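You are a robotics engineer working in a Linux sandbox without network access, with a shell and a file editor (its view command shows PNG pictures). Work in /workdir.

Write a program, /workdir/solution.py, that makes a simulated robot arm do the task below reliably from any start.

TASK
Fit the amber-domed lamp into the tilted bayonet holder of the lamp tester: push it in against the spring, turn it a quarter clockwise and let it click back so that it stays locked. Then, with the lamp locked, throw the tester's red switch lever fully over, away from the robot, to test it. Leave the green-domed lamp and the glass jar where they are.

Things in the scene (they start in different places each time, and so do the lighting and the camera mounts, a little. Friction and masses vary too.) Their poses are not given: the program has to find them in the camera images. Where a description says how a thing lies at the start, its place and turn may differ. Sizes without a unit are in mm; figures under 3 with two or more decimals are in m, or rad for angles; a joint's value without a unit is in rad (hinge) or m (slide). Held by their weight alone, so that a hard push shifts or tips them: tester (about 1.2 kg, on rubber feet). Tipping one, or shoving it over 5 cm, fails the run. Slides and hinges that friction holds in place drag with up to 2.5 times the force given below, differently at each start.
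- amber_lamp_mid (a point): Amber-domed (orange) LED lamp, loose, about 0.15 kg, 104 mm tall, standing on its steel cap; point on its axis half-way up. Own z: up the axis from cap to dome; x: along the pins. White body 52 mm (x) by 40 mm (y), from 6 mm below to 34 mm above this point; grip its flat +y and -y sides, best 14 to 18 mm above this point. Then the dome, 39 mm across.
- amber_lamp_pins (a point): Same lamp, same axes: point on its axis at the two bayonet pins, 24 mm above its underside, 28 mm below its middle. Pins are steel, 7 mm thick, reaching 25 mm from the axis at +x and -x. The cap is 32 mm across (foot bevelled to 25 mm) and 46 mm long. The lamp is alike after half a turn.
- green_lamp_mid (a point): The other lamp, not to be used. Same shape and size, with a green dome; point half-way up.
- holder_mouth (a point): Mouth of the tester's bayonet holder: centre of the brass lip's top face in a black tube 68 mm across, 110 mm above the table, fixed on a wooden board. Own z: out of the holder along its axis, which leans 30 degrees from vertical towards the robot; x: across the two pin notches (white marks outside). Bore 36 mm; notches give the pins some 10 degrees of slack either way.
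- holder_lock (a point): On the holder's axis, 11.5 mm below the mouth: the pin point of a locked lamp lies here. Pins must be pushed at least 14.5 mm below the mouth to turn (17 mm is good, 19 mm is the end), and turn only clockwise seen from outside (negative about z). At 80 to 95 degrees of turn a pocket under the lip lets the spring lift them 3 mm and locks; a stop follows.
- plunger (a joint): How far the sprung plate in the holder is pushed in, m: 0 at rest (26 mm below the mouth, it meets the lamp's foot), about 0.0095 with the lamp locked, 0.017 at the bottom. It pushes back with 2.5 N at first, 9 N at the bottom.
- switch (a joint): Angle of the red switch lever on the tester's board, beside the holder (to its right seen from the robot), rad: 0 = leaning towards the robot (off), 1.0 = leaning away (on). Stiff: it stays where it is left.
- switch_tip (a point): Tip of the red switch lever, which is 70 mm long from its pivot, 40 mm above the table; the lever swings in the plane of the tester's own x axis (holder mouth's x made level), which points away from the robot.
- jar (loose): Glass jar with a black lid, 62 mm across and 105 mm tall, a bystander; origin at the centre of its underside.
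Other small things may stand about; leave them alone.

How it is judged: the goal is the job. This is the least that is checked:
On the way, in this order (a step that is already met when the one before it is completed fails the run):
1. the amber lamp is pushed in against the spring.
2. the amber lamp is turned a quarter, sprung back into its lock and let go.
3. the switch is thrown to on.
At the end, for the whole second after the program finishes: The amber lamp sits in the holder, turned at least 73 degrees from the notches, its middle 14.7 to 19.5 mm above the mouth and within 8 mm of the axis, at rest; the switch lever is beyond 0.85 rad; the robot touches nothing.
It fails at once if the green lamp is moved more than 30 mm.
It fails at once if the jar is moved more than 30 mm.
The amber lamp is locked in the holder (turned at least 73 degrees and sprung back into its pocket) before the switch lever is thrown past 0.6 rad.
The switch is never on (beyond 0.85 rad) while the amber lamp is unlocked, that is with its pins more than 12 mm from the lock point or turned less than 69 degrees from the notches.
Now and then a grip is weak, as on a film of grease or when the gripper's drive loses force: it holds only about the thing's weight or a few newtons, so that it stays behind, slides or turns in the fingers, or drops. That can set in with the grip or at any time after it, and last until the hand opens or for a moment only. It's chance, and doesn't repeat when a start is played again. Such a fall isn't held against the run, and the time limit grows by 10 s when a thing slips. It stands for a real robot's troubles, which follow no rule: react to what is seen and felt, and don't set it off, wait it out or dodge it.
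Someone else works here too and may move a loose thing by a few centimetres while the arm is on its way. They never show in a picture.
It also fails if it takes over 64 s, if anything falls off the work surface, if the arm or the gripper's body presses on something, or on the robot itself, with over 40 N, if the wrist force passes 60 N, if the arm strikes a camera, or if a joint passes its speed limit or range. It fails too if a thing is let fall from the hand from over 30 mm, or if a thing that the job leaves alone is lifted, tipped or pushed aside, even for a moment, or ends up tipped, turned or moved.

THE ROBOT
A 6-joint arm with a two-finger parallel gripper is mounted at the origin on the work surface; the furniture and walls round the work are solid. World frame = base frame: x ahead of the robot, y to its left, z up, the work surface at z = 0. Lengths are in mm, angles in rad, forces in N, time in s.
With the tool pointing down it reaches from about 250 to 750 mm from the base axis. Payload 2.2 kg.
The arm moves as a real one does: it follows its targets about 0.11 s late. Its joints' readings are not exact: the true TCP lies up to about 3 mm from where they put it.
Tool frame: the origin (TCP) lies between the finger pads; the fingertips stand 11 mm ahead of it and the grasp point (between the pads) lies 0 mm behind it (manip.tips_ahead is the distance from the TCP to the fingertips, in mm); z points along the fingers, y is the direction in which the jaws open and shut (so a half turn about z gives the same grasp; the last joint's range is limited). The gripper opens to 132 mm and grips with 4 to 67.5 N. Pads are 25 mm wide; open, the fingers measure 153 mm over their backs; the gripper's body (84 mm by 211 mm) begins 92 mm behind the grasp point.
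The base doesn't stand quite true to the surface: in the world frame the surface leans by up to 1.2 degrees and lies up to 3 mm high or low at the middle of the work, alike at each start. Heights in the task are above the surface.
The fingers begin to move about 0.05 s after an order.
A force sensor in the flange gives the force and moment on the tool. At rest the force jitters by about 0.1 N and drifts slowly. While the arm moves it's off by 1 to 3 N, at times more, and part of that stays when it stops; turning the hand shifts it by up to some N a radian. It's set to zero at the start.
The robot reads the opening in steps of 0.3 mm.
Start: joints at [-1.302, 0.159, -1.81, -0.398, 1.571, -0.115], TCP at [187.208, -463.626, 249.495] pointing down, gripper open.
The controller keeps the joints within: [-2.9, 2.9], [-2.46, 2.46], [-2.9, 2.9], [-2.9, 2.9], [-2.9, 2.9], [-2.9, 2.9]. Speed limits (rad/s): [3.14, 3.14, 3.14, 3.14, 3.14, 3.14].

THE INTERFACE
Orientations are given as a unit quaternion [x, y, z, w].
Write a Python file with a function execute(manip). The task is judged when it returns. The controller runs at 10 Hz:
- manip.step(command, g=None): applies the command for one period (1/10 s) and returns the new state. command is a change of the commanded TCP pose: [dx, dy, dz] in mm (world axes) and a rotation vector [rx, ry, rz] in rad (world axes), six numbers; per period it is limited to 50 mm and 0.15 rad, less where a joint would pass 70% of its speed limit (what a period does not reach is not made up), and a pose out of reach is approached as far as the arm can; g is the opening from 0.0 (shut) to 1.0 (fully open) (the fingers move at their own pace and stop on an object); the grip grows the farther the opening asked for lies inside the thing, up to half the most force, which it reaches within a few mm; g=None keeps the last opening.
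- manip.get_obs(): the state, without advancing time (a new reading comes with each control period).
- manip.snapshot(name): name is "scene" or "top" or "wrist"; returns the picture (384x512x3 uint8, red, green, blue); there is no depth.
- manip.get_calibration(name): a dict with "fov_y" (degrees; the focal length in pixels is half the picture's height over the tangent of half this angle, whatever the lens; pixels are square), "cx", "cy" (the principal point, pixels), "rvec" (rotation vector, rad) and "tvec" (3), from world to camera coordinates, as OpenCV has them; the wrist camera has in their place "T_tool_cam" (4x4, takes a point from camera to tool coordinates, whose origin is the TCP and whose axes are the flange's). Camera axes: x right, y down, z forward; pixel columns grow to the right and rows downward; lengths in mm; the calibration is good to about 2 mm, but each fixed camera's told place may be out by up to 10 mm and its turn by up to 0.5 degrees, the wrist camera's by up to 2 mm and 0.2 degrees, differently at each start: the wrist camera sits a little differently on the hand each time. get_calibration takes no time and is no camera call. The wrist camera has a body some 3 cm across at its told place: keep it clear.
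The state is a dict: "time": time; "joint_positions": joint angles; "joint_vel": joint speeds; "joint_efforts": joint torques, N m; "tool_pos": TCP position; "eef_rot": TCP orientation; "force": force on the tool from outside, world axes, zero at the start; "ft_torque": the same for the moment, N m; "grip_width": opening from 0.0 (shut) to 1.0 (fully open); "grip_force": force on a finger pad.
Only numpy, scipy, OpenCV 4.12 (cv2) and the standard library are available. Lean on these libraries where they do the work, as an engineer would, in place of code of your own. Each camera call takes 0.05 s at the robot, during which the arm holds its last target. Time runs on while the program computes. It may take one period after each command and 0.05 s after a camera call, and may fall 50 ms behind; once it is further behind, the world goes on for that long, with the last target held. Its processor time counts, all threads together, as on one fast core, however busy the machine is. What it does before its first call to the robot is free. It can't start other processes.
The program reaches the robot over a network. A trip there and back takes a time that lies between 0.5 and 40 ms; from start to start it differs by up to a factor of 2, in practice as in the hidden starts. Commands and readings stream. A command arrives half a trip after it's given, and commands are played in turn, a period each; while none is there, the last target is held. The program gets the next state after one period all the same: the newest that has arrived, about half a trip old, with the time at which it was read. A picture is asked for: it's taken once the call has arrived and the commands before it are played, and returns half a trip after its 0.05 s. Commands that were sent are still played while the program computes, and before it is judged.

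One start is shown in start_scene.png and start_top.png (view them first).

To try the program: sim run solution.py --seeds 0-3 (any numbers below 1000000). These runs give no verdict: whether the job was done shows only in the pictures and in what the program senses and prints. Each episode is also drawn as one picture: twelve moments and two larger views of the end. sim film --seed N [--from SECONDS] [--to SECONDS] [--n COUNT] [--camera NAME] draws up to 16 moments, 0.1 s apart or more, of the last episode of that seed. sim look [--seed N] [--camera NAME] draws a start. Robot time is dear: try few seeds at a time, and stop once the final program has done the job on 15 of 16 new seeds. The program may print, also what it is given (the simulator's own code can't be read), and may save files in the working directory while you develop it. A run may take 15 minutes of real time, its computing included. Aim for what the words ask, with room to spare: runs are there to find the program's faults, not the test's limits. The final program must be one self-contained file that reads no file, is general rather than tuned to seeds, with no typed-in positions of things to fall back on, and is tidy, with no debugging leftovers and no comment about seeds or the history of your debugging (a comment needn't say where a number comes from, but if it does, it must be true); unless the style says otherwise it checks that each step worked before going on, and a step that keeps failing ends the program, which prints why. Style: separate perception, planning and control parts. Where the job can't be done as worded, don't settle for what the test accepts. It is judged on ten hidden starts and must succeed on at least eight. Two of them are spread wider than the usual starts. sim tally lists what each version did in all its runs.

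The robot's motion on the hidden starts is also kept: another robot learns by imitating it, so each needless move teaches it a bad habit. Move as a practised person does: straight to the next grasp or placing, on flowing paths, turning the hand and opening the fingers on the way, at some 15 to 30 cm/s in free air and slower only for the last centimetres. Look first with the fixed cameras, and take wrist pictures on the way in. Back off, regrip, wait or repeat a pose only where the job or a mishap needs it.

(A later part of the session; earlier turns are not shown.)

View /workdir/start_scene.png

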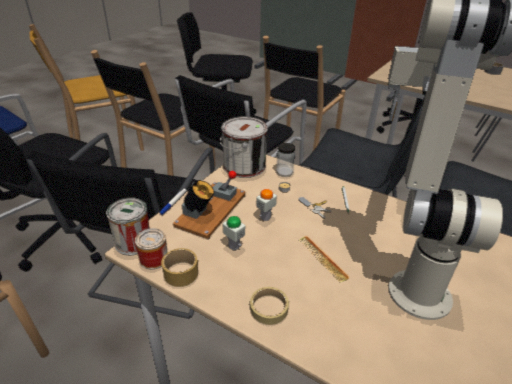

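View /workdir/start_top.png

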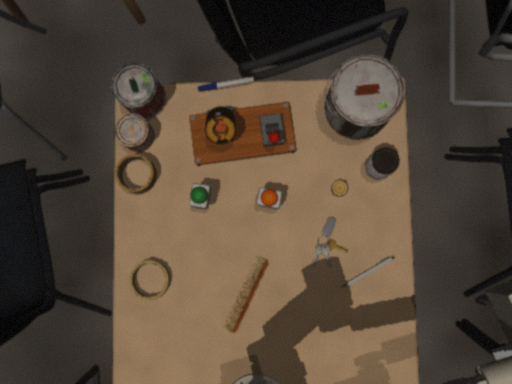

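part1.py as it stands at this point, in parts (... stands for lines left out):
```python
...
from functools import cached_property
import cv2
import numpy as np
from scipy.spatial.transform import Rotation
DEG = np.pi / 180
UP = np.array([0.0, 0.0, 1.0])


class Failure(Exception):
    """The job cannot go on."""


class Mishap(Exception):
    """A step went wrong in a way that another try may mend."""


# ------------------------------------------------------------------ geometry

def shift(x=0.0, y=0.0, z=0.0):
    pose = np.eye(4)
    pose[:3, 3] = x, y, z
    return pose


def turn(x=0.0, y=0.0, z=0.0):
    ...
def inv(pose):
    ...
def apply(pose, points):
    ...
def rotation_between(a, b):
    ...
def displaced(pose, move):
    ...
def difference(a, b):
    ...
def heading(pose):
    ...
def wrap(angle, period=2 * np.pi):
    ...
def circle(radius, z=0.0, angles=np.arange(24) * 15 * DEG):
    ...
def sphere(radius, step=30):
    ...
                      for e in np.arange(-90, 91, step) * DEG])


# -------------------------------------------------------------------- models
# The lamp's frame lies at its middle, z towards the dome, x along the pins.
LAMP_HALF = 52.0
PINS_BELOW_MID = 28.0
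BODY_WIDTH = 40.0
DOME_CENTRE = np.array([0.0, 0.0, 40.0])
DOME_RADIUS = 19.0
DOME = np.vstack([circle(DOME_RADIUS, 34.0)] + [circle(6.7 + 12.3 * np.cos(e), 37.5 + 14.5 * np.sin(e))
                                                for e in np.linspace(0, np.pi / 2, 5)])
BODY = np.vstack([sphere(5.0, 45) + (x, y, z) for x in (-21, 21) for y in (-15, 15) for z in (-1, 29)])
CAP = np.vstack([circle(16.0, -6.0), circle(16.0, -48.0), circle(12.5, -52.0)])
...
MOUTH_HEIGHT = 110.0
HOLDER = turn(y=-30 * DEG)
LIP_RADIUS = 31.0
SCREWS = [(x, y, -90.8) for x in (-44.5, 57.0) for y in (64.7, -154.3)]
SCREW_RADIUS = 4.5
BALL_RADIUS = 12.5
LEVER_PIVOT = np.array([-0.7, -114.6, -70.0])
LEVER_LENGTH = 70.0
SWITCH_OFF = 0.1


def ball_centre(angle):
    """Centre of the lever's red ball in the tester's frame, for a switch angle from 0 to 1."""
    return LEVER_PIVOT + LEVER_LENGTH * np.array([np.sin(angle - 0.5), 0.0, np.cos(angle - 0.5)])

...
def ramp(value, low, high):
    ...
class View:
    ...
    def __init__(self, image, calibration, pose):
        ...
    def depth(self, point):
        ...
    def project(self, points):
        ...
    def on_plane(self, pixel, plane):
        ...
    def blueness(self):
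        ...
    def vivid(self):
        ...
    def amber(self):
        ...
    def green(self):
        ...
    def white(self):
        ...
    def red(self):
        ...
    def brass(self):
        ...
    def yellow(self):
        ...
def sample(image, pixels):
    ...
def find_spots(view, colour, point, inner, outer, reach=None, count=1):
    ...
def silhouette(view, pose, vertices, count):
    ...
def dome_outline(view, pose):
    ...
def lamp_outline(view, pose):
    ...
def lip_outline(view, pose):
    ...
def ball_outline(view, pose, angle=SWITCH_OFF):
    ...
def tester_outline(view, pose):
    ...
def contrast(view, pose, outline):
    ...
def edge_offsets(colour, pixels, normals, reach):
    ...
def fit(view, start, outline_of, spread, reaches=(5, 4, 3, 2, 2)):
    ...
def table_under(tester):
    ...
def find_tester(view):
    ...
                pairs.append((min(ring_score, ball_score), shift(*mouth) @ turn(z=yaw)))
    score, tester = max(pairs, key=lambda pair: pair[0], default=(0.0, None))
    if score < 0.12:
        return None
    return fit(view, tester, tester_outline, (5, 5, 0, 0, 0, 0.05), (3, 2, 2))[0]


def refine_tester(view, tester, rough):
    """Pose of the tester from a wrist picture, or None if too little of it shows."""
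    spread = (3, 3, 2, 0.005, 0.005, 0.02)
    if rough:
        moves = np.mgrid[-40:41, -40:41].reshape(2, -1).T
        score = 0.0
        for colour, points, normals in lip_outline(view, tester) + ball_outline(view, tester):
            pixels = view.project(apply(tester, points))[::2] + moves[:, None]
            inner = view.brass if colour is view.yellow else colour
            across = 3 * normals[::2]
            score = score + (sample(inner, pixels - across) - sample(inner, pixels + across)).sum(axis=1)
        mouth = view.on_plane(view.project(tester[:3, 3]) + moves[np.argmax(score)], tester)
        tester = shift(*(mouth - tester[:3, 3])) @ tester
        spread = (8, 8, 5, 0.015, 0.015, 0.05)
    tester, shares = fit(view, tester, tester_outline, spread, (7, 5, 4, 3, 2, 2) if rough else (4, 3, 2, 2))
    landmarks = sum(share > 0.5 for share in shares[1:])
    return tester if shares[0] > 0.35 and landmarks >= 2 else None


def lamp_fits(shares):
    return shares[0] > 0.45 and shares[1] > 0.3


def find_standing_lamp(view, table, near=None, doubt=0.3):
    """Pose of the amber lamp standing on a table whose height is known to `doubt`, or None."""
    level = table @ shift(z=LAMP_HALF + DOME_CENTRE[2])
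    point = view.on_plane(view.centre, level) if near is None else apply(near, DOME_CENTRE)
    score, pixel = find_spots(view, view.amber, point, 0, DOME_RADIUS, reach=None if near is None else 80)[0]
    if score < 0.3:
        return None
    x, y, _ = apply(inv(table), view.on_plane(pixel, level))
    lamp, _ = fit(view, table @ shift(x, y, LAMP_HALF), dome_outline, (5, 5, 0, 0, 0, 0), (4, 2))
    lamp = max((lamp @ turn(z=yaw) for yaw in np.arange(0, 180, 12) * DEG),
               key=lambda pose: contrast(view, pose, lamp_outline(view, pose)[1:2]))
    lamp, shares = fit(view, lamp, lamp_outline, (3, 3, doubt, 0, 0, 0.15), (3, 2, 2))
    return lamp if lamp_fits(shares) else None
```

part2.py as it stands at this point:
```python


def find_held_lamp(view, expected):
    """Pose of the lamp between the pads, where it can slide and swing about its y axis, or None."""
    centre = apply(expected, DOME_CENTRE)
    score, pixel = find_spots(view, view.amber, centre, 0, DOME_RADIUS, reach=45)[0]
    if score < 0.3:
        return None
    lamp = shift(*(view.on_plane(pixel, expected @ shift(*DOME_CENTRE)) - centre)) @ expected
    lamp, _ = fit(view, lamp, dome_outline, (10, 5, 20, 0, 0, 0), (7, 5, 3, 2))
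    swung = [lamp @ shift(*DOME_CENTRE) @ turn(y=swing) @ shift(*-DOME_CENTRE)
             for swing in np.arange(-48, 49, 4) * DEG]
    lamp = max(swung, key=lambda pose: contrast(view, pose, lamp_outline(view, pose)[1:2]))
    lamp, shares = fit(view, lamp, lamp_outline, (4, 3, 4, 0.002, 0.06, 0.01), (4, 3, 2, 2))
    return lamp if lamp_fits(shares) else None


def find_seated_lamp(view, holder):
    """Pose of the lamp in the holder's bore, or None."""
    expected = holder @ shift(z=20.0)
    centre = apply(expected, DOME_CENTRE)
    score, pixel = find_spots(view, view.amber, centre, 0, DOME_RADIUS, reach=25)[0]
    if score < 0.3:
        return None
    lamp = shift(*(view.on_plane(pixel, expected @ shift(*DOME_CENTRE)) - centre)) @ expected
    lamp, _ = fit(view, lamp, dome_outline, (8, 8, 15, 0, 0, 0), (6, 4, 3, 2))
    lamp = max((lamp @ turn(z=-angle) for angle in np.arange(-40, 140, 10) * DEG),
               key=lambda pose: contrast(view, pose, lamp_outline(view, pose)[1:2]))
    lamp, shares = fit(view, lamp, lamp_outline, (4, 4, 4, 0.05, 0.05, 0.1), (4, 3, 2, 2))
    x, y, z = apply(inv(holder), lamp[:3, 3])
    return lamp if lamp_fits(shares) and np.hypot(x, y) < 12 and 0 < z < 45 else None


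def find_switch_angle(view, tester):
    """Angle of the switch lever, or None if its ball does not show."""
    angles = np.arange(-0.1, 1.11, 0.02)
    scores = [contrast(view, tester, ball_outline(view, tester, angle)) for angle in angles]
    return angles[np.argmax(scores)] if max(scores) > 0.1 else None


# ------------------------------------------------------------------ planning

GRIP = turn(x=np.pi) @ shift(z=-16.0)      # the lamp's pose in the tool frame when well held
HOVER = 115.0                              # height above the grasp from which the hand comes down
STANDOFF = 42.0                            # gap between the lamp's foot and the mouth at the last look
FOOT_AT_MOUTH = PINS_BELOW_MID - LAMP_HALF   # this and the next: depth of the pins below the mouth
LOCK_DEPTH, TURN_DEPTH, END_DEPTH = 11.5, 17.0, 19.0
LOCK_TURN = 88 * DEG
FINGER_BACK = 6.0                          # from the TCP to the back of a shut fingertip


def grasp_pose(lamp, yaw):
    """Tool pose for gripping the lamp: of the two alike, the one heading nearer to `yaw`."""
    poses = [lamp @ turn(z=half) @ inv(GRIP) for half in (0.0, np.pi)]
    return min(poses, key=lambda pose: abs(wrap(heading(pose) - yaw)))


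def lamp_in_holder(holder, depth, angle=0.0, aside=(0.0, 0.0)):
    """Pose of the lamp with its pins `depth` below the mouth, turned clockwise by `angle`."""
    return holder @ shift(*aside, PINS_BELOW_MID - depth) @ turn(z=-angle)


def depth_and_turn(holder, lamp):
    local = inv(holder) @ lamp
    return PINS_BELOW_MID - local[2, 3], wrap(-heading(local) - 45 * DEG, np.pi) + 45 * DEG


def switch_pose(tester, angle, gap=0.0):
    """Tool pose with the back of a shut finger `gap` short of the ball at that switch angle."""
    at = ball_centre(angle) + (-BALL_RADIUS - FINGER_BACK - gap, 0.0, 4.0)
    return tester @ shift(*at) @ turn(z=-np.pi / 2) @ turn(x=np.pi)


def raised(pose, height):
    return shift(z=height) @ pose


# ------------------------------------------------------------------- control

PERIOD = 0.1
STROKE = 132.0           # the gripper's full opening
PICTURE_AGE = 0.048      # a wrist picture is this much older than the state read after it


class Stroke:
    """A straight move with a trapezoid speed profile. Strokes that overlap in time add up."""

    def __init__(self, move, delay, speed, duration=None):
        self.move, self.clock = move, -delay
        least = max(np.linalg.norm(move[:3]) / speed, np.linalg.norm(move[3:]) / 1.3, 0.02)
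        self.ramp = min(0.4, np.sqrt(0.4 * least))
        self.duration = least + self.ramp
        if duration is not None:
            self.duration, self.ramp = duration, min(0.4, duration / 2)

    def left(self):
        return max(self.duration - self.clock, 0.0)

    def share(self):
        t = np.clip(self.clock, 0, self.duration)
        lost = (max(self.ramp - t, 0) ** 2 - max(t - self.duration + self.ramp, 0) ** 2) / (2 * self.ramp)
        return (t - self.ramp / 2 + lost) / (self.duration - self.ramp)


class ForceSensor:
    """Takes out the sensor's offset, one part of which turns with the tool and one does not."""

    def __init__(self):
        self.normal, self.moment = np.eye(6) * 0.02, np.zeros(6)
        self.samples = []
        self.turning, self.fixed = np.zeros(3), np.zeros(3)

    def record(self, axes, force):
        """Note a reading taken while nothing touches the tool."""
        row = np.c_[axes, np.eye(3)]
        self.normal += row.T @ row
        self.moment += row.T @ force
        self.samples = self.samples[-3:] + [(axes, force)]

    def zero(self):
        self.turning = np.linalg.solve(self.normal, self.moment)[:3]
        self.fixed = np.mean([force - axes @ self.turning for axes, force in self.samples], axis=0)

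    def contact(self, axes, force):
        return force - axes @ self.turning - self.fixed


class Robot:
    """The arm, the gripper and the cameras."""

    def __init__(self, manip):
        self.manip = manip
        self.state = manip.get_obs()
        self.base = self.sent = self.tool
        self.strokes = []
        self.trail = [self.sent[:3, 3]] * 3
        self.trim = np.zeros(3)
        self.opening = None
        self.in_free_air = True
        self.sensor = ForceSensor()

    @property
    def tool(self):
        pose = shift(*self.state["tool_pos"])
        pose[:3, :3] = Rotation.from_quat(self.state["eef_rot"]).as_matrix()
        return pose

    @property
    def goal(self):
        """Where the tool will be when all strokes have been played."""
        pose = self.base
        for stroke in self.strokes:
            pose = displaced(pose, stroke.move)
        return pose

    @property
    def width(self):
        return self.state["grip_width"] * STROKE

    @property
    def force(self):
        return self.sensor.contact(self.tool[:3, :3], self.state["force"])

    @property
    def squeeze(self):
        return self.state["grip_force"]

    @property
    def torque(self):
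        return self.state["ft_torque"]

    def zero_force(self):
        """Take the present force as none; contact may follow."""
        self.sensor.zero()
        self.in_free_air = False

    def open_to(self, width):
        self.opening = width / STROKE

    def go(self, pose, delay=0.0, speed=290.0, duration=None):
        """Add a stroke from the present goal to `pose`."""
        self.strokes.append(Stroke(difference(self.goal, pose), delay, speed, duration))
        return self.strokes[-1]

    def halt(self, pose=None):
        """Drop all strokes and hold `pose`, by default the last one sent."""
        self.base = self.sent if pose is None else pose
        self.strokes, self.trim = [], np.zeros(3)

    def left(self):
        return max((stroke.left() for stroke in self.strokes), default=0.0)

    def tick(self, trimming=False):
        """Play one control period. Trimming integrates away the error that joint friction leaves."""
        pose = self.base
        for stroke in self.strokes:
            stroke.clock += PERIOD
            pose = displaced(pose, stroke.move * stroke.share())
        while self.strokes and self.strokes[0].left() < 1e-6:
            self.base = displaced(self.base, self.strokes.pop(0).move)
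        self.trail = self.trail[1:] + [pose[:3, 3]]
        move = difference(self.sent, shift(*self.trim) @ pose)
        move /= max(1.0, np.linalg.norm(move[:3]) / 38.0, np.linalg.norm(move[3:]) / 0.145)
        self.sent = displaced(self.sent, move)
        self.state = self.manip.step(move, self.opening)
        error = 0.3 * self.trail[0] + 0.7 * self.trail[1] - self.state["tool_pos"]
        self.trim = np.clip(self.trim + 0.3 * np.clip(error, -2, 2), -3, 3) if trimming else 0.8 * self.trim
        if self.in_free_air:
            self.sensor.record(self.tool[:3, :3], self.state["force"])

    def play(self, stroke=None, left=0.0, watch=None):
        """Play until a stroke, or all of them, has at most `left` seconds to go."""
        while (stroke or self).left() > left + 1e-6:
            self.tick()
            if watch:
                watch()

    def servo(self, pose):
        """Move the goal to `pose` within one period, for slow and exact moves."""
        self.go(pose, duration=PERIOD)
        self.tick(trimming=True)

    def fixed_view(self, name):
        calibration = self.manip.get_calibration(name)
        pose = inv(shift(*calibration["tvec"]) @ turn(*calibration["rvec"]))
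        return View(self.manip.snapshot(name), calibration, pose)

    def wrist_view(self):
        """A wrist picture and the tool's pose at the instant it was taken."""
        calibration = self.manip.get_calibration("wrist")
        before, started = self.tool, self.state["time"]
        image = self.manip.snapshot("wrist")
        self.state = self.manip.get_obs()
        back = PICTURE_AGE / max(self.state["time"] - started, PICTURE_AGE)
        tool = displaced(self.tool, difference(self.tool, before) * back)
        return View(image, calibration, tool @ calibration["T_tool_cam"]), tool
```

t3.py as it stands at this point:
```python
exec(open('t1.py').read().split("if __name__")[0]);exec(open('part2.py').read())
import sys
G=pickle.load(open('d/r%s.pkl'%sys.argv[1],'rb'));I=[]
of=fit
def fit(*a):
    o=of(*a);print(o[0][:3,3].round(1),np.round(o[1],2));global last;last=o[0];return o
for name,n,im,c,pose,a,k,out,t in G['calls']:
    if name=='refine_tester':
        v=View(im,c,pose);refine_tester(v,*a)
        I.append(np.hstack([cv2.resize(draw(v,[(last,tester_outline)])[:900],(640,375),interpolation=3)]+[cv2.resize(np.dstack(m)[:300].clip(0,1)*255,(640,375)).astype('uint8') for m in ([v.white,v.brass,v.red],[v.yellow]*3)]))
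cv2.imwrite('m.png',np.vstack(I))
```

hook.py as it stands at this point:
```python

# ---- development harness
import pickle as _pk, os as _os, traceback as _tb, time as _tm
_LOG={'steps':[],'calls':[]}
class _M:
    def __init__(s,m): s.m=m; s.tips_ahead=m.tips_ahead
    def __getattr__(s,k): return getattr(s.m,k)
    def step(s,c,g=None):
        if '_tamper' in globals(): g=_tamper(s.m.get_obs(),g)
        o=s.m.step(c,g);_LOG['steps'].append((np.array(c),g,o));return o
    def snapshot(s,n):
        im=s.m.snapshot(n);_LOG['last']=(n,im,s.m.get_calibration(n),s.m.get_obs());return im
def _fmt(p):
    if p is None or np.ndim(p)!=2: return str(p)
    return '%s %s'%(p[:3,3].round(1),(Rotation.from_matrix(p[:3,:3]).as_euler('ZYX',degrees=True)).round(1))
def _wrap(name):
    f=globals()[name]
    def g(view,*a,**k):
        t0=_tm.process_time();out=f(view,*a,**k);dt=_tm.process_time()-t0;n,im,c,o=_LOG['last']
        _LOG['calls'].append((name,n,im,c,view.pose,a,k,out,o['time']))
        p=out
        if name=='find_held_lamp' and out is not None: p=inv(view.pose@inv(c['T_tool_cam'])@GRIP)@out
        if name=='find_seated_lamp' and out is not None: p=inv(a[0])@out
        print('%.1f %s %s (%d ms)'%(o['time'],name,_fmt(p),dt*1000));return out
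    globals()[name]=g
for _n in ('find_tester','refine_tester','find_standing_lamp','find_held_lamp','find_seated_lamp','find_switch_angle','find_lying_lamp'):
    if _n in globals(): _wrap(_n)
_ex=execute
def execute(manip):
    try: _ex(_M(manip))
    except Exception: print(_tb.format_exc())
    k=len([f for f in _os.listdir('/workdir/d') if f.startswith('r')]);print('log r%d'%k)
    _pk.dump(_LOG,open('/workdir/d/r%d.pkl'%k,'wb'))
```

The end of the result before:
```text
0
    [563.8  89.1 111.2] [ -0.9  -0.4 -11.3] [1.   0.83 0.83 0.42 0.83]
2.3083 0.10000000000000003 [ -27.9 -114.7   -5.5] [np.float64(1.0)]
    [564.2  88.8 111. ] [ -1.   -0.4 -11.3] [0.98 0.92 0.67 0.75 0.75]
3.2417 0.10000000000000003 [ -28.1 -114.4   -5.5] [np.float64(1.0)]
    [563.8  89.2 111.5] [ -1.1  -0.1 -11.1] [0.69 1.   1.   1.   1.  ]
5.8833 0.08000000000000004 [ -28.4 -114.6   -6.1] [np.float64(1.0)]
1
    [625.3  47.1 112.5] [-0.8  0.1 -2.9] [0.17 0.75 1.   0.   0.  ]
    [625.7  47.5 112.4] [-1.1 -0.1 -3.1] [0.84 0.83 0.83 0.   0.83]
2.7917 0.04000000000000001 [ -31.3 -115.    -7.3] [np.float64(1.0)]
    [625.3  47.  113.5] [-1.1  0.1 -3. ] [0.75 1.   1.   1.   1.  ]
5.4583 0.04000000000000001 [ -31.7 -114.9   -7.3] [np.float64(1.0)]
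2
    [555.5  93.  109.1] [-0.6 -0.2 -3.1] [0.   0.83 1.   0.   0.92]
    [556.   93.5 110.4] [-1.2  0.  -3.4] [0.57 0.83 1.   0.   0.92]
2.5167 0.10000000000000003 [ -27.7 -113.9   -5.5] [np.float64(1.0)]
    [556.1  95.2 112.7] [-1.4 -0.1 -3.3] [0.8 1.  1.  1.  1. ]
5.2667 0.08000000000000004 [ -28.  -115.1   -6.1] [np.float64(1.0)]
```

```bash
cd /workdir; python3 - <<'E'
s=open('part1.py').read()
s=s.replace("SWITCH_OFF = 0.1","SWITCH_OFF = 0.05\nBOARD_HEIGHT = 18.0")
a=s.index("def refine_tester");b=s.index("def lamp_fits")
s=s[:a]+'''def track_tester(view, tester, lip_share=0.35):
    """Pose of the tester from a wrist picture, given a close guess; None if too little of it shows."""
    tester, shares = fit(view, tester, tester_outline, (3, 3, 2, 0.005, 0.005, 0.02), (5, 4, 3, 2, 2))
    return tester if shares[0] >= lip_share and sum(share > 0.5 for share in shares[1:]) >= 2 else None


def search_tester(view, tester):
    """The same from a guess that may be some centimetres out."""
    moves = np.mgrid[-40:41, -40:41].reshape(2, -1).T
    score = 0.0
    for colour, outline in ((view.brass, lip_outline), (view.red, ball_outline)):
        _, points, normals = outline(view, tester)[0]
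        pixels, across = view.project(apply(tester, points[::2])) + moves[:, None], 3 * normals[::2]
        score = score + (sample(colour, pixels - across) - sample(colour, pixels + across)).sum(axis=1)
    mouth = view.on_plane(view.project(tester[:3, 3]) + moves[np.argmax(score)], tester)
    tester = shift(*(mouth - tester[:3, 3])) @ tester
    tester, _ = fit(view, tester, tester_outline, (8, 8, 5, 0.015, 0.015, 0.05), (8, 6, 4, 3))
    return track_tester(view, tester)


'''+s[b:]
a=s.index("def find_standing_lamp")
s=s[:a]+'''def fit_standing_lamp(view, table, pixel, doubt):
    """Fit an upright lamp with its dome at a pixel, on a table whose height is known to `doubt`."""
    x, y, _ = apply(inv(table), view.on_plane(pixel, table @ shift(z=LAMP_HALF + DOME_CENTRE[2])))
    lamp, _ = fit(view, table @ shift(x, y, LAMP_HALF), dome_outline, (5, 5, 0, 0, 0, 0), (4, 2))
    lamp = best_match(view, [lamp @ turn(z=yaw) for yaw in np.arange(0, 180, 12) * DEG])
    return fit(view, lamp, lamp_outline, (3, 3, doubt, 0, 0, 0.15), (3, 2, 2))


def find_standing_lamp(view, table, near=None, doubt=0.3):
    """Pose of the amber lamp standing on the table, or None."""
    level = table @ shift(z=LAMP_HALF + DOME_CENTRE[2])
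    point = view.on_plane(view.centre, level) if near is None else apply(near, DOME_CENTRE)
    score, pixel = find_spots(view, view.amber, point, 0, DOME_RADIUS, reach=None if near is None else 80)[0]
    if score < 0.3:
        return None
    lamp, shares = fit_standing_lamp(view, table, pixel, doubt)
    return lamp if lamp_fits(shares) else None
'''
s=s.replace('''def lamp_fits(''','''def best_match(view, lamps):
    """The lamp pose whose white body shows best in the picture."""
    return max(lamps, key=lambda lamp: contrast(view, lamp, lamp_outline(view, lamp)[1:2]))


def lamp_fits(''')
open('part1.py','w').write(s)

s=open('part2.py').read()
a=s.index("def find_held_lamp");b=s.index("def find_switch_angle")
s=s[:a]+'''def follow_dome(view, expected, reach):
    """The expected lamp pose, shifted on to the dome that shows within `reach` of it; or None."""
    centre = apply(expected, DOME_CENTRE)
    score, pixel = find_spots(view, view.amber, centre, 0, DOME_RADIUS, reach)[0]
    if score < 0.3:
        return None
    lamp = shift(*(view.on_plane(pixel, expected @ shift(*DOME_CENTRE)) - centre)) @ expected
    return fit(view, lamp, dome_outline, (10, 8, 20, 0, 0, 0), (7, 5, 3, 2))[0]


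def swung(lamp, angle):
    return lamp @ shift(*DOME_CENTRE) @ turn(y=angle) @ shift(*-DOME_CENTRE)


def find_held_lamp(view, expected):
    """Pose of the lamp between the pads, where it can slide and swing about its y axis, or None."""
    lamp = follow_dome(view, expected, 45)
    if lamp is None:
        return None
    lamp = best_match(view, [swung(lamp, angle) for angle in np.arange(-48, 49, 4) * DEG])
    lamp, shares = fit(view, lamp, lamp_outline, (4, 3, 4, 0.002, 0.06, 0.01), (4, 3, 2, 2))
    return lamp if lamp_fits(shares) else None


def find_seated_lamp(view, holder):
    """Pose of the lamp in the holder's bore, or None."""
    lamp = follow_dome(view, holder @ shift(z=20.0), 30)
    if lamp is None:
        return None
    dome = apply(inv(holder) @ lamp, DOME_CENTRE)
    lean = np.cross(UP, dome) / (dome[2] + 15.0)
    lamp = holder @ shift(*dome) @ turn(*lean) @ shift(*-DOME_CENTRE)
    lamp = best_match(view, [lamp @ turn(z=-angle) for angle in np.arange(-40, 140, 10) * DEG])
    lamp, shares = fit(view, lamp, lamp_outline, (4, 4, 4, 0.06, 0.06, 0.1), (5, 4, 3, 2, 2))
    return lamp if lamp_fits(shares) and in_bore(holder, lamp) else None


def in_bore(holder, lamp):
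    x, y, z = apply(inv(holder) @ lamp, (0, 0, -LAMP_HALF))
    return np.hypot(x, y) < 12 and -55 < z < -5


def find_fallen_lamp(view, table):
    """Pose of the lamp anywhere on the table or the board, upright or on a side, or None."""
    middle = view.on_plane(view.centre, table @ shift(z=30.0))
    fits = []
    for score, pixel in find_spots(view, view.amber, middle, 0, 15.0, count=3):
        if score < 0.25:
            continue
        for ground in (table, table @ shift(z=BOARD_HEIGHT)):
            fits.append(fit_standing_lamp(view, ground, pixel, 4.0))
            for roll, height in ((0.0, BODY_LENGTH / 2), (np.pi / 2, BODY_WIDTH / 2)):
                dome = apply(inv(ground), view.on_plane(pixel, ground @ shift(z=height)))
                lamp = best_match(view, [ground @ shift(*dome) @ turn(z=yaw) @ turn(y=np.pi / 2) @ turn(z=roll)
                                         @ shift(z=-42.0) for yaw in np.arange(0, 360, 10) * DEG])
                fits.append(fit(view, lamp, lamp_outline, (5, 5, 5, 0.1, 0.1, 0.06), (8, 6, 4, 3, 2, 2)))
    fits = [(sum(shares[:2]) + shares[1], lamp) for lamp, shares in fits if shares[0] > 0.4 and shares[1] > 0.5]
    return max(fits, key=lambda scored: scored[0], default=(0.0, None))[1]


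def find_green_lamp(view, table):
    """Position of the green dome in an overhead picture."""
    level = table @ shift(z=LAMP_HALF + DOME_CENTRE[2])
    _, pixel = find_spots(view, view.green, view.on_plane(view.centre, level), 0, DOME_RADIUS)[0]
    return view.on_plane(pixel, level)


def bare_radius(view, points):
    """Radius of the featureless patch of table round each point in an overhead picture."""
    image = cv2.GaussianBlur(np.dstack([view.r, view.g, view.b]), (0, 0), 1.0).clip(0, 255).astype(np.uint8)
    distance = cv2.distanceTransform(255 - cv2.Canny(image, 20, 35), cv2.DIST_L2, 5)
    return sample(distance, view.project(points)[None])[0] * view.depth(points) / view.focal


'''+s[b:]
s=s.replace('''def raised(''','''def is_upright(lamp):
    return lamp[2, 2] > 0.8


def slip(before, after):
    """How far the lamp has slid and swung between two of its poses in the hand."""
    move = difference(before, after)
    return np.linalg.norm(move[:3]), np.linalg.norm(move[3:])


def side_grasp(lamp, yaw):
    """Tool pose for gripping a lying lamp from above, and the lamp's width between the jaws."""
    flat = abs(lamp[2, 1]) > abs(lamp[2, 0])
    at = apply(lamp, (0, 0, 10.0)) + UP * (15.0 if flat else 10.0)
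    along = np.arctan2(lamp[1, 2], lamp[0, 2])
    pose = shift(*at) @ turn(z=yaw + wrap(along - yaw, np.pi)) @ turn(x=np.pi)
    return pose, BODY_LENGTH if flat else BODY_WIDTH


def work_spot(overhead, table, tall_things):
    """Frame on a bare patch of table with room for the hand to lean both ways; x points from the base."""
    spots = [table @ shift(*apply(inv(table), (radius * np.cos(a), radius * np.sin(a), 0.0))[:2])
             @ turn(z=a - heading(table))
             for radius in range(330, 470, 15) for a in np.arange(-40, 41, 2) * DEG]
    bare = bare_radius(overhead, np.array([spot[:3, 3] for spot in spots]))
    room = [(np.abs(apply(inv(spot), tall_things)[:, :2]) - (105, 190)).max(axis=1).min() for spot in spots]
    return spots[np.argmax(np.minimum(bare - 50, np.array(room) - 35))]


def righting_poses(spot, lamp, side):
    """Tool poses that grip a lamp lying across the spot at a slant, and that stand it upright there.

    The hand leans 45 degrees towards the dome, then swings over to lean 45 degrees the other way.
    """
    along = np.arctan2(lamp[1, 2], lamp[0, 2])
    at = apply(lamp, (0, 0, 14.0)) + UP * 6.0
    grasp = shift(*at) @ turn(z=along + np.pi) @ turn(y=-45 * DEG) @ turn(x=np.pi)
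    swing = np.cross(lamp[:3, 2], spot[:3, 2])
    swing *= np.arccos(lamp[:3, 2] @ spot[:3, 2]) / np.linalg.norm(swing)
    upright = displaced(lamp, np.r_[apply(spot, UP * LAMP_HALF) - lamp[:3, 3], swing])
    return grasp, upright @ inv(lamp) @ grasp, upright


def raised(''').replace("def righting_poses(spot, lamp, side)","def righting_poses(spot, lamp)")
s=s.replace("LOCK_DEPTH, TURN_DEPTH, END_DEPTH = 11.5, 17.0, 19.0","RELAXED_DEPTH, LOCK_DEPTH, LIP_DEPTH, TURN_DEPTH = 1.0, 11.5, 14.5, 17.0")
open('part2.py','w').write(s)
s=open('part1.py').read()
s=s.replace("BODY_WIDTH = 40.0","BODY_LENGTH, BODY_WIDTH = 52.0, 40.0")
s=s.replace('''may mend."""
''','''may mend."""


class Slip(Mishap):
    """The lamp is not held as it should be, so the grip has to be renewed."""
''')
open('part1.py','w').write(s)
E
cat > part3.py <<'E'


# ----------------------------------------------------------------------- job

TIME_LIMIT = 64.0
CLEARANCE = 12.0         # between each open pad and the lamp


class Job:
    """The steps of the task, and what is known of the scene."""

    def __init__(self, manip):
        self.robot = Robot(manip)
        self.overhead = None         # the first picture from above
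        self.tester = None
        self.tester_seen = False     # whether the wrist camera has confirmed the tester's pose
        self.lamp = None             # the lamp's pose when last seen out of the hand
        self.held = None             # its pose in the tool frame while it is gripped
        self.held_width = BODY_WIDTH
        self.switch_angle = SWITCH_OFF
        self.aside = np.zeros(2)     # how far the lamp has given way across the bore

    @property
    def holder(self):
        return self.tester @ HOLDER

    @property
    def table(self):
        return table_under(self.tester)

    def run(self):
        self.survey()
        self.attempt("fitting the lamp", self.fit_lamp, self.take_stock, tries=7)
        self.attempt("throwing the switch", self.throw_switch, self.leave_switch, tries=3)

    def attempt(self, name, step, recover, tries):
        mishap = None
        for _ in range(tries):
            try:
                if mishap:
                    recover(mishap)
                return step()
            except Mishap as error:
                mishap = error
                print(f"{self.robot.state['time']:.1f} s, {name}: {mishap}")
        raise Failure(f"{name} failed {tries} times, last because {mishap}")

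    def fit_lamp(self):
        if self.held is not None:
            self.carry()
        elif in_bore(self.holder, self.lamp):
            self.regrip_in_holder()
        else:
            if not is_upright(self.lamp):
                self.stand_up()
            self.reach()
            self.lift()
            self.carry()
        angle = self.push_in()
        self.twist(angle)
        self.let_go()

    # -- looking

    def survey(self):
        for name in ("top", "top", "scene"):
            self.overhead = self.robot.fixed_view(name)
            self.tester = find_tester(self.overhead)
            self.lamp = find_standing_lamp(self.overhead, np.eye(4))
            if self.tester is not None and self.lamp is not None:
                return
        raise Failure("the fixed cameras do not show both the tester and the amber lamp")

    def update_tester(self, view):
        tester = track_tester(view, self.tester) if self.tester_seen else None
        if tester is None:
            tester = search_tester(view, self.tester)
        if tester is not None:
            self.tester, self.tester_seen = tester, True
        return tester is not None

    def update_standing_lamp(self):
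        view, _ = self.robot.wrist_view()
        if not self.tester_seen:
            self.update_tester(view)
        on_board = apply(inv(self.table), self.lamp[:3, 3])[2] > LAMP_HALF + BOARD_HEIGHT * 0.7
        ground = self.table @ shift(z=BOARD_HEIGHT * on_board)
        lamp = find_standing_lamp(view, ground, self.lamp, 1.0 if self.tester_seen else 5.0)
        if lamp is not None:
            self.lamp = lamp
        return lamp is not None

    def update_held(self):
        """Measure the lamp's pose in the hand. Returns the picture and how far the lamp slid and swung."""
        view, tool = self.robot.wrist_view()
        lamp = find_held_lamp(view, tool @ self.held)
        if lamp is None:
            raise Slip("the lamp does not show between the fingers")
        before, self.held = self.held, inv(tool) @ lamp
        return view, *slip(before, self.held)

    # -- gripping

    def feel_lamp(self):
        if self.robot.width < self.held_width - 2.5:
            raise Slip("the lamp has left the fingers")

    def feel_way(self):
        if np.linalg.norm(self.robot.force) > 12:
            raise Mishap("the hand met something on its way")

    def close(self, held=GRIP, width=BODY_WIDTH):
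        robot = self.robot
        robot.open_to(width - 8)
        for _ in range(7):
            robot.tick()
            if robot.squeeze > 15:
                break
        if abs(robot.width - width) > 2.5 or robot.squeeze < 15:
            raise Slip(f"the fingers closed to {robot.width:.0f} mm with {robot.squeeze:.0f} N")
        self.held, self.held_width = held, width

    def release(self):
        self.robot.open_to(self.held_width + 2 * CLEARANCE)
        self.held = None
        self.robot.tick()
        self.robot.tick()

    def travel(self, hover):
        """Start towards a pose above the things, first drawing the hand out if it is among them."""
        robot = self.robot
        robot.in_free_air = True
        rise = min(hover[2, 3], 180.0) - robot.goal[2, 3]
        if rise < 15:
            return robot.go(hover)
        out = robot.go(robot.goal @ shift(z=-rise / max(-robot.goal[2, 2], 0.7)))
        return robot.go(hover, delay=out.duration - 0.25)

    def is_around(self, grasp):
        """Whether the open hand can go straight to this grasp."""
        local = inv(grasp) @ self.robot.goal
        return abs(local[0, 3]) < 25 and abs(local[1, 3]) < CLEARANCE - 3 and slip(grasp, self.robot.goal)[1] < 0.9

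    # -- the lamp

    def reach(self):
        """Come down on the standing lamp, correcting the aim from wrist pictures, and grip it."""
        robot = self.robot
        grasp = grasp_pose(self.lamp, heading(robot.goal))
        if self.is_around(grasp):
            robot.go(grasp, speed=150)
        else:
            yaw = heading(grasp_pose(self.lamp, heading(self.tester) - 5 * DEG))
            way = self.travel(raised(grasp_pose(self.lamp, yaw), HOVER))
            for left in (0.6, 0.3, 0.0):
                robot.play(way, left)
                if self.update_standing_lamp():
                    break
            else:
                raise Mishap("the lamp is not where it was")
            grasp = grasp_pose(self.lamp, yaw)
            robot.go(raised(grasp, HOVER))
            robot.open_to(BODY_WIDTH + 2 * CLEARANCE)
            robot.play(left=0.3)
            down = robot.go(grasp, speed=220)
            robot.play(down, down.duration - 0.4)
            robot.zero_force()
            if not self.update_standing_lamp():
                raise Mishap("the lamp is not where it was")
            aim = grasp_pose(self.lamp, yaw)
            if np.linalg.norm((aim - grasp)[:2, 3]) > 6 or slip(aim, grasp)[1] > 0.2:
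                robot.halt()
                robot.play(robot.go(raised(aim, robot.goal[2, 3] - aim[2, 3])), 0.1)
            robot.go(aim, speed=220)
        robot.play(watch=self.feel_way if not robot.in_free_air else None)
        self.close()

    def entry(self):
        return lamp_in_holder(self.holder, FOOT_AT_MOUTH - STANDOFF) @ inv(self.held)

    def lift(self):
        """Start the lamp upwards and see that it comes along."""
        robot = self.robot
        robot.in_free_air = True
        up = robot.go(raised(robot.goal, self.entry()[2, 3] - robot.goal[2, 3]), speed=250)
        robot.play(up, up.duration - 0.3, self.feel_lamp)
        _, slid, swing = self.update_held()
        if slid > 7 or swing > 8 * DEG:
            raise Slip("the lamp slid as it was lifted")
        robot.play(up, 0.35, self.feel_lamp)

    def carry(self):
        """Bring the lamp's foot to the mouth, with a last look at both on the way in."""
        robot = self.robot
        robot.in_free_air = True
        way = robot.go(self.entry())
        robot.play(way, 0.2, self.feel_lamp)
        near = robot.go(lamp_in_holder(self.holder, FOOT_AT_MOUTH - 5) @ inv(self.held), speed=70)
        robot.play(near, near.duration - 0.2, self.feel_lamp)
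        view, _, swing = self.update_held()
        if swing > 4 * DEG or slip(GRIP, self.held)[0] > 15:
            raise Slip("the lamp shifted in the fingers")
        if not self.update_tester(view):
            raise Mishap("the holder does not show")
        robot.go(lamp_in_holder(self.holder, FOOT_AT_MOUTH - 5) @ inv(self.held), speed=70)
        robot.play(left=0.1, watch=self.feel_lamp)
        robot.zero_force()
        self.aside = np.zeros(2)

    def guide(self, depth, angle):
        """One period of moving the lamp in the bore, yielding sideways. Returns the force along the axis."""
        self.robot.servo(lamp_in_holder(self.holder, depth, angle, self.aside) @ inv(self.held))
        self.feel_lamp()
        force = self.holder[:3, :3].T @ self.robot.force
        excess = force[:2] - np.clip(force[:2], -3, 3)
        self.aside = np.clip(self.aside + np.clip(0.12 * excess, -0.8, 0.8), -5, 5)
        return force[2]

    def aimed(self):
        """Depth and turn of the held lamp at the arm's goal."""
        return depth_and_turn(self.holder, self.robot.goal @ self.held)

    def push_in(self):
        """Push the pins below the lip. Returns the angle from which the lamp is to be turned."""
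        depth, angle = self.aimed()
        while depth < TURN_DEPTH:
            depth = min(depth + np.clip(0.6 * (TURN_DEPTH - depth), 1.0, 4.0), TURN_DEPTH)
            force = self.guide(depth, angle)
            if force > (9 if depth < 10 else 16):
                raise Mishap(f"the lamp was blocked with {force:.0f} N")
        self.guide(depth, angle)
        _, slid, swing = self.update_held()
        if slid > 2.0 or swing > 3 * DEG:
            raise Slip("the spring pushed the lamp back through the fingers")
        self.held = inv(self.robot.goal) @ lamp_in_holder(self.holder, depth, angle, self.aside)
        return angle

    def twist(self, start):
        axis = self.holder[:3, 2]
        resting = axis @ self.robot.torque
        sweep = Stroke(np.r_[0, 0, 0, 0, 0, LOCK_TURN - start], 0.0, 1.0)
        while sweep.left() > 0:
            sweep.clock += PERIOD
            angle = start + (LOCK_TURN - start) * sweep.share()
            self.guide(TURN_DEPTH, angle)
            if axis @ self.robot.torque - resting > 0.4:
                raise Slip(f"the lamp jammed at {angle / DEG:.0f} degrees")

    def let_go(self):
        """Let the spring lift the pins into their pockets, open the hand and see that the lamp is locked."""
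        robot = self.robot
        for depth in np.linspace(TURN_DEPTH, LOCK_DEPTH + 1, 5):
            self.guide(depth, LOCK_TURN)
        self.release()
        robot.in_free_air = True
        back = robot.go(robot.goal @ shift(z=-RETREAT), speed=200)
        robot.play(back, back.duration - 0.1)
        view, _ = robot.wrist_view()
        self.update_switch(view)
        lamp = find_seated_lamp(view, self.holder)
        if lamp is None:
            raise Mishap("the lamp does not show in the holder")
        depth, angle = depth_and_turn(self.holder, lamp)
        if angle < 80 * DEG or abs(depth - LOCK_DEPTH) > 2.2:
            raise Mishap(f"the lamp is not locked: {angle / DEG:.0f} degrees, pins {depth:.1f} mm deep")

    # -- recovery

    def take_stock(self, mishap):
        """Stop, put the lamp somewhere safe if the grip must be renewed, and find out where it is."""
        robot = self.robot
        robot.halt(robot.tool)
        if self.held is not None and robot.width > self.held_width - 2.5:
            view, tool = robot.wrist_view()
            lamp = find_held_lamp(view, tool @ self.held)
            moved = lamp is None or slip(self.held, inv(tool) @ lamp)[0] > 2.0
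            if lamp is not None:
                self.held = inv(tool) @ lamp
            if not (moved or isinstance(mishap, Slip)) and self.aimed()[0] < LIP_DEPTH and abs(self.aimed()[1]) < 0.2:
                robot.play(robot.go(self.entry(), speed=100), 0.1, self.feel_lamp)
                return
            if in_bore(self.holder, tool @ self.held):
                self.relax_spring()
            else:
                self.set_down()
        self.release()
        self.locate_lamp()

    def relax_spring(self):
        """Ease the lamp out to where it can be let go without the spring throwing it."""
        depth, angle = self.aimed()
        hooked = angle > 25 * DEG and depth > LOCK_DEPTH - 3
        if not hooked and depth > RELAXED_DEPTH:
            self.robot.play(self.robot.go(self.robot.goal @ self.held @ turn(z=angle) @ inv(self.held)))
        out = max(depth - (LIP_DEPTH if hooked else RELAXED_DEPTH), 0.0)
        self.robot.play(self.robot.go(shift(*out * self.holder[:3, 2]) @ self.robot.goal, speed=50))

    def set_down(self):
        """Stand the held lamp back where it was picked up."""
        robot = self.robot
        lamp = robot.tool @ self.held
        home = grasp_pose(self.lamp, heading(self.lamp if robot.tool is None else lamp)) @ GRIP
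        if np.linalg.norm((lamp - home)[:2, 3]) > 12:
            home = grasp_pose(self.lamp, heading(self.tester)) @ GRIP
            if np.linalg.norm(lamp[:3, 3] - self.holder[:3, 3]) < LAMP_HALF + 25:
                robot.play(robot.go(robot.goal @ shift(z=-50.0), speed=150), 0.2, self.feel_lamp)
            robot.in_free_air = True
            robot.play(robot.go(raised(home @ inv(GRIP), 145.0)), 0.2, self.feel_lamp)
            robot.play(robot.go(raised(home @ inv(GRIP), 50.0)), 0.1, self.feel_lamp)
            self.update_held()
        elif lamp[2, 3] - home[2, 3] < 2.5:
            return
        self.lower(home @ inv(self.held))

    def lower(self, pose):
        """Bring what is held down to a pose, feeling for the table over the last centimetres."""
        robot = self.robot
        height = min(robot.goal[2, 3] - pose[2, 3], 15.0)
        robot.play(robot.go(raised(pose, height)), 0.1, self.feel_lamp)
        robot.tick()
        robot.zero_force()
        while height > -2 and robot.force[2] < 4:
            height -= 2.5
            robot.servo(raised(pose, height))
        robot.halt(robot.tool)

    def locate_lamp(self):
        robot = self.robot
        robot.in_free_air = True
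        for look in range(4):
            robot.tick()
            view, _ = robot.wrist_view()
            self.update_tester(view)
            lamp = find_seated_lamp(view, self.holder)
            if lamp is None and look == 0:
                lamp = find_standing_lamp(view, self.table, robot.tool @ GRIP) if robot.tool[2, 3] < 130 else None
            if lamp is None and look > 0:
                for name in ("wrist", "top", "scene"):
                    lamp = find_fallen_lamp(view if name == "wrist" else robot.fixed_view(name), self.table)
                    if lamp is not None:
                        break
            if lamp is not None:
                self.lamp = lamp
                return
            robot.open_to(STROKE)
            robot.play(self.travel(lookout(self.tester, look)))
        raise Failure("the lamp is nowhere to be seen")

    def regrip_in_holder(self):
        robot = self.robot
        depth, angle = depth_and_turn(self.holder, self.lamp)
        grasp = grasp_pose(self.lamp, heading(self.tester) - angle)
        robot.open_to(BODY_WIDTH + 2 * CLEARANCE)
        if not self.is_around(grasp):
            robot.play(self.travel(grasp @ shift(z=-RETREAT)), 0.1)
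        robot.play(robot.go(grasp, speed=120))
        robot.zero_force()
        self.close()
        self.update_held()
        self.aside = np.zeros(2)
        hooked = angle > 12 * DEG and depth > LOCK_DEPTH - 3
        robot.play(robot.go(lamp_in_holder(self.holder, depth, angle * hooked) @ inv(self.held), speed=40))

    def stand_up(self):
        """Take a lying lamp to a bare patch of table, grip it again at a slant and set it on its cap."""
        robot = self.robot
        grasp, width = side_grasp(self.lamp, heading(self.tester))
        robot.open_to(STROKE)
        robot.play(self.travel(raised(grasp, 180.0 - grasp[2, 3])))
        self.update_lying_lamp()
        grasp, width = side_grasp(self.lamp, heading(grasp))
        robot.open_to(width + 2 * CLEARANCE)
        robot.play(robot.go(raised(grasp, 180.0 - grasp[2, 3])), 0.1)
        self.lower(grasp)
        self.close(inv(robot.tool) @ self.lamp, width)

        tall = [self.tester[:3, 3], apply(self.tester, ball_centre(0.0)), find_green_lamp(self.overhead, self.table)]
        spot = work_spot(self.overhead, self.table, tall)
        laid = laying_pose(spot, self.held, width)
        robot.play(self.travel(raised(laid, 170.0 - laid[2, 3])), 0.25, self.feel_lamp)
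        self.lower(laid)
        self.release()
        self.update_lying_lamp()

        grasp, stood, upright = righting_poses(spot, self.lamp)
        if abs(wrap(heading(grasp) - heading(robot.goal))) > np.pi / 2:
            robot.play(robot.go(raised(robot.goal, 50.0)), 0.1)
            half_way = shift(*robot.goal[:3, 3]) @ turn(z=heading(spot)) @ turn(x=np.pi)
            robot.go(raised(grasp, 50.0), delay=robot.go(half_way).duration - 0.4)
            robot.play()
        robot.play(robot.go(grasp, speed=120))
        self.close(inv(grasp) @ self.lamp, width)
        robot.in_free_air = True
        up = robot.go(raised(grasp, 70.0))
        robot.play(robot.go(raised(stood, 25.0), delay=up.duration - 0.35), 0.1, self.feel_lamp)
        self.lower(stood)
        self.release()
        self.lamp = upright
        robot.play(robot.go(robot.goal @ shift(z=-50.0)), 0.2)

    def update_lying_lamp(self):
        view, _ = self.robot.wrist_view()
        lamp = find_fallen_lamp(view, self.table)
        if lamp is None or is_upright(lamp):
            raise Mishap("the lamp does not lie as expected")
        self.lamp = lamp

    # -- the switch

    def update_switch(self, view):
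        tester = track_tester(view, self.tester, lip_share=0.0)
        if tester is not None:
            self.tester = tester
        angle = find_switch_angle(view, self.tester)
        if angle is not None:
            self.switch_angle = angle
        return angle is not None

    def throw_switch(self):
        """Push the ball over with the back of the shut fingers, until the lever meets its stop."""
        robot = self.robot
        start = switch_pose(self.tester, self.switch_angle, gap=10.0)
        robot.play(left=0.25)
        over = robot.go(raised(start, robot.goal[2, 3] - start[2, 3]))
        robot.go(start, delay=over.duration - 0.35, speed=200)
        robot.play(over, over.duration - 0.3)
        robot.open_to(0.0)
        robot.play(left=0.1)
        robot.zero_force()
        angle, drags = self.switch_angle - 0.15, []
        while angle < 1.04:
            angle += np.clip(0.4 * (1.0 - angle), 0.025, 0.09)
            robot.servo(switch_pose(self.tester, angle))
            drags.append(-self.tester[:3, 0] @ robot.force)
            if drags[-1] > 20 or angle > 0.95 and drags[-1] > np.median(drags) + 2.5:
                break
        robot.in_free_air = True
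        robot.play(robot.go(shift(*self.tester[:3, :3] @ (-20.0, 0.0, 35.0)) @ robot.goal, speed=150))
        view, _ = robot.wrist_view()
        if not self.update_switch(view) or self.switch_angle < 0.93:
            raise Mishap(f"the lever is at {self.switch_angle:.2f} rad")

    def leave_switch(self, mishap):
        self.robot.halt()


def execute(manip):
    try:
        Job(manip).run()
        print("The lamp is locked and the switch is on.")
    except Failure as failure:
        print(f"Stopped: {failure}")
E
python3 - <<'E'
s=open('/workdir/part2.py').read()
s=s.replace("LOCK_TURN =","RETREAT = 58.0                             # draws the fingertips clear of the dome\nLOCK_TURN =")
s=s.replace('''def righting_poses(''','''def laying_pose(spot, held, width):
    """Tool pose that lays the lamp, gripped from the side, across the spot with the camera over its cap."""
    axis = (BODY_LENGTH + BODY_WIDTH - width) / 2
    pose = spot @ shift(z=axis + held[2, 3]) @ turn(z=np.pi / 2) @ turn(x=np.pi)
    return pose


def lookout(tester, number):
    """Tool poses from which to search for a lost lamp; the later ones clear the fixed cameras' view."""
    x, y, z = ((-130, -30, 150), (-90, -330, 150))[min(number, 1)]
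    return tester @ shift(x, y, z) @ turn(x=np.pi)


def righting_poses(''')
open('/workdir/part2.py','w').write(s)
s=open('/workdir/hook.py').read()
s=s.replace("'refine_tester'","'track_tester'").replace("find_lying_lamp","find_fallen_lamp")
s=s.replace("_ex=execute","""_g=Job.guide
def _guide(s,d,a):
    f=_g(s,d,a);r=s.robot;H=s.holder;L=inv(H)@r.tool@s.held
    _LOG.setdefault('guide',[]).append('t %.1f cmd %.1f %.0f is %.1f xy %s aside %s F %s tz %.2f w %.1f gf %.1f'%(r.state['time'],d,a/DEG,28-L[2,3],L[:2,3].round(1),s.aside.round(1),(H[:3,:3].T@r.force).round(1),H[:3,2]@r.torque,r.width,r.squeeze));return f
Job.guide=_guide
_ex=execute""")
open('/workdir/hook.py','w').write(s)
E
cat part1.py part2.py part3.py hook.py > dev.py; sim run dev.py --seeds 0-3
```

```text
seed 0: ran (15.5 s, 0.15 s of it while the program computed)
  peaks (forces smoothed over 0.04 s; joint_speed as a share of its limit): {'wrist_N': 11.49, 'joint_speed': 0.67}
  printed:
    0.1 find_tester [572.7  89.9 110. ] [-11.3   0.    0. ] (20 ms)
    0.1 find_standing_lamp [475.6 129.8  52. ] [12.4  0.   0. ] (24 ms)
    2.3 track_tester [563.8  89.1 111.2] [-11.3  -0.5  -0.9] (7 ms)
    2.3 find_standing_lamp [467.5 126.8  51.6] [13.  -0.1 -1.1] (11 ms)
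    3.1 find_standing_lamp [467.6 126.2  51.6] [13.1 -0.1 -1.1] (11 ms)
    4.4 find_held_lamp [-0.3 -0.4 -2.1] [0.1 0.2 0. ] (19 ms)
    5.9 find_held_lamp [-0.6 -0.4 -2. ] [0.2 0.6 0. ] (18 ms)
    5.9 track_tester [564.2  88.9 111.5] [-11.3  -0.4  -0.9] (3 ms)
    8.1 find_held_lamp [-0.7 -0.4 -2.3] [0.2 0.7 0. ] (19 ms)
    10.6 track_tester [564.3  89.8 112.1] [-11.3  -0.5  -1. ] (4 ms)
    10.6 find_switch_angle 0.10000000000000003 (15 ms)
    10.6 find_seated_lamp [ 1.3 -0.6 16.1] [-88.1  -0.   -0.1] (19 ms)
    14.2 track_tester [565.2  89.  112.2] [-10.8  -0.5  -1. ] (6 ms)
    14.2 find_switch_angle 1.02 (15 ms)
    The lamp is locked and the switch is on.
    log r3
seed 1: ran (15.57 s, 0.1 s of it while the program computed)
  peaks (forces smoothed over 0.04 s; joint_speed as a share of its limit): {'wrist_N': 9.12, 'joint_speed': 0.69}
  printed:
    0.1 find_tester [595.  129.8 110. ] [10.2  0.   0. ] (15 ms)
    0.1 find_standing_lamp [430.9 220.4  52. ] [170.3   0.    0. ] (23 ms)
    2.6 track_tester None (3 ms)
    2.6 find_standing_lamp [438.  207.8  50.6] [172.8   0.    0. ] (15 ms)
    3.4 track_tester [600.5 118.  110.7] [10.2  0.3 -1.1] (8 ms)
    3.4 find_standing_lamp [437.9 207.7  50.9] [172.3   0.    1.1] (15 ms)
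    4.5 find_held_lamp [-1.4  1.6 -3.2] [ 0.  -0.5 -0. ] (23 ms)
    6.0 find_held_lamp [-1.6  1.6 -3.3] [ 0.1 -0.3 -0. ] (22 ms)
    6.0 track_tester [600.3 117.9 110.8] [10.1  0.2 -1.1] (8 ms)
    8.2 find_held_lamp [-1.6  1.6 -3.4] [ 0.1 -0.3 -0. ] (23 ms)
    10.6 track_tester [602.3 117.1 112.1] [10.1  0.2 -1.2] (7 ms)
    10.6 find_switch_angle 0.08000000000000004 (15 ms)
    10.6 find_seated_lamp [-1.6  1.6 16. ] [-87.7  -0.2   0.4] (20 ms)
    14.3 track_tester [604.3 116.2 112.1] [10.7  0.2 -1.2] (7 ms)
    14.3 find_switch_angle 1.0000000000000002 (15 ms)
    The lamp is locked and the switch is on.
    log r5
seed 2: ran (16.58 s, 0.05 s of it while the program computed)
  peaks (forces smoothed over 0.04 s; joint_speed as a share of its limit): {'wrist_N': 8.92, 'joint_speed': 0.67}; upsets: ['amber_lamp was moved 19 mm at 2.8 s']
  printed:
    0.1 find_tester [598.7 100.2 110. ] [-9.4  0.   0. ] (19 ms)
    0.1 find_standing_lamp [442.1 235.   52. ] [74.4  0.   0. ] (23 ms)
    2.6 track_tester [586.2  98.  113.2] [-9.3 -0.6 -1.2] (6 ms)
    2.6 find_standing_lamp [432.6 228.3  50.7] [74.8  1.2 -0.7] (12 ms)
    3.4 find_standing_lamp [449.6 219.9  50.6] [74.7  1.2 -0.8] (14 ms)
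    5.0 find_held_lamp [-1.3 -0.3 -3.6] [-0.1  0.1  0. ] (21 ms)
    7.0 find_held_lamp [-1.3 -0.3 -4. ] [-0.2 -0.   0. ] (19 ms)
    7.0 track_tester [586.9  96.2 112.3] [-9.7 -0.6 -1.2] (7 ms)
    9.2 find_held_lamp [-1.3 -0.3 -3.8] [-0.3  0.1  0. ] (20 ms)
    11.7 track_tester [587.8  97.2 112.6] [-9.7 -0.5 -1.2] (4 ms)
    11.7 find_switch_angle 0.12000000000000002 (19 ms)
    11.7 find_seated_lamp [-1.1 -0.6 14.6] [-88.4   0.3   0.2] (15 ms)
    15.3 track_tester [588.6  96.8 112.6] [-9.4 -0.5 -1.2] (4 ms)
    15.3 find_switch_angle 1.0000000000000002 (19 ms)
    The lamp is locked and the switch is on.
    log r6
seed 3: ran (16.02 s, 0.16 s of it while the program computed)
  peaks (forces smoothed over 0.04 s; joint_speed as a share of its limit): {'wrist_N': 10.72, 'joint_speed': 0.68}; upsets: ['amber_lamp was moved 25 mm at 1.9 s']
  printed:
    0.1 find_tester [624.   77.7 110. ] [2.9 0.  0. ] (21 ms)
    0.1 find_standing_lamp [512.9  89.1  52. ] [72.4  0.   0. ] (26 ms)
    2.3 track_tester None (8 ms)
    2.3 find_standing_lamp [499.2 116.6  50.4] [72.9  0.   0. ] (11 ms)
    3.1 track_tester [620.8  84.2 111.1] [ 1.7  0.1 -1.1] (4 ms)
    3.1 find_standing_lamp [498.7 118.   52.4] [73.3  1.1 -0.3] (16 ms)
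    4.4 find_held_lamp [ 0.6  0.1 -2.3] [ 0. -0. -0.] (19 ms)
    6.4 find_held_lamp [ 0.4  0.1 -2.1] [-0.   0.4 -0. ] (20 ms)
    6.4 track_tester [621.9  84.1 111.9] [ 1.7  0.  -1.1] (7 ms)
    8.6 find_held_lamp [ 0.2  0.1 -2.2] [ 0.   0.5 -0. ] (23 ms)
    11.1 track_tester [621.6  83.3 112.7] [ 2.   0.1 -1.2] (4 ms)
    11.1 find_switch_angle 0.10000000000000003 (19 ms)
    11.1 find_seated_lamp [-0.1 -0.1 16.4] [-89.2  -0.2   0.5] (20 ms)
    14.7 track_tester [623.2  82.8 112.9] [ 2.6  0.1 -1.2] (6 ms)
    14.7 find_switch_angle 1.02 (15 ms)
    The lamp is locked and the switch is on.
    log r4
seed 0 drawn, picture: /workdir/pics/film_9_0.png
seed 1 drawn, picture: /workdir/pics/film_9_1.png
seed 2 drawn, picture: /workdir/pics/film_9_2.png
seed 3 drawn, picture: /workdir/pics/film_9_3.png
4 run
```

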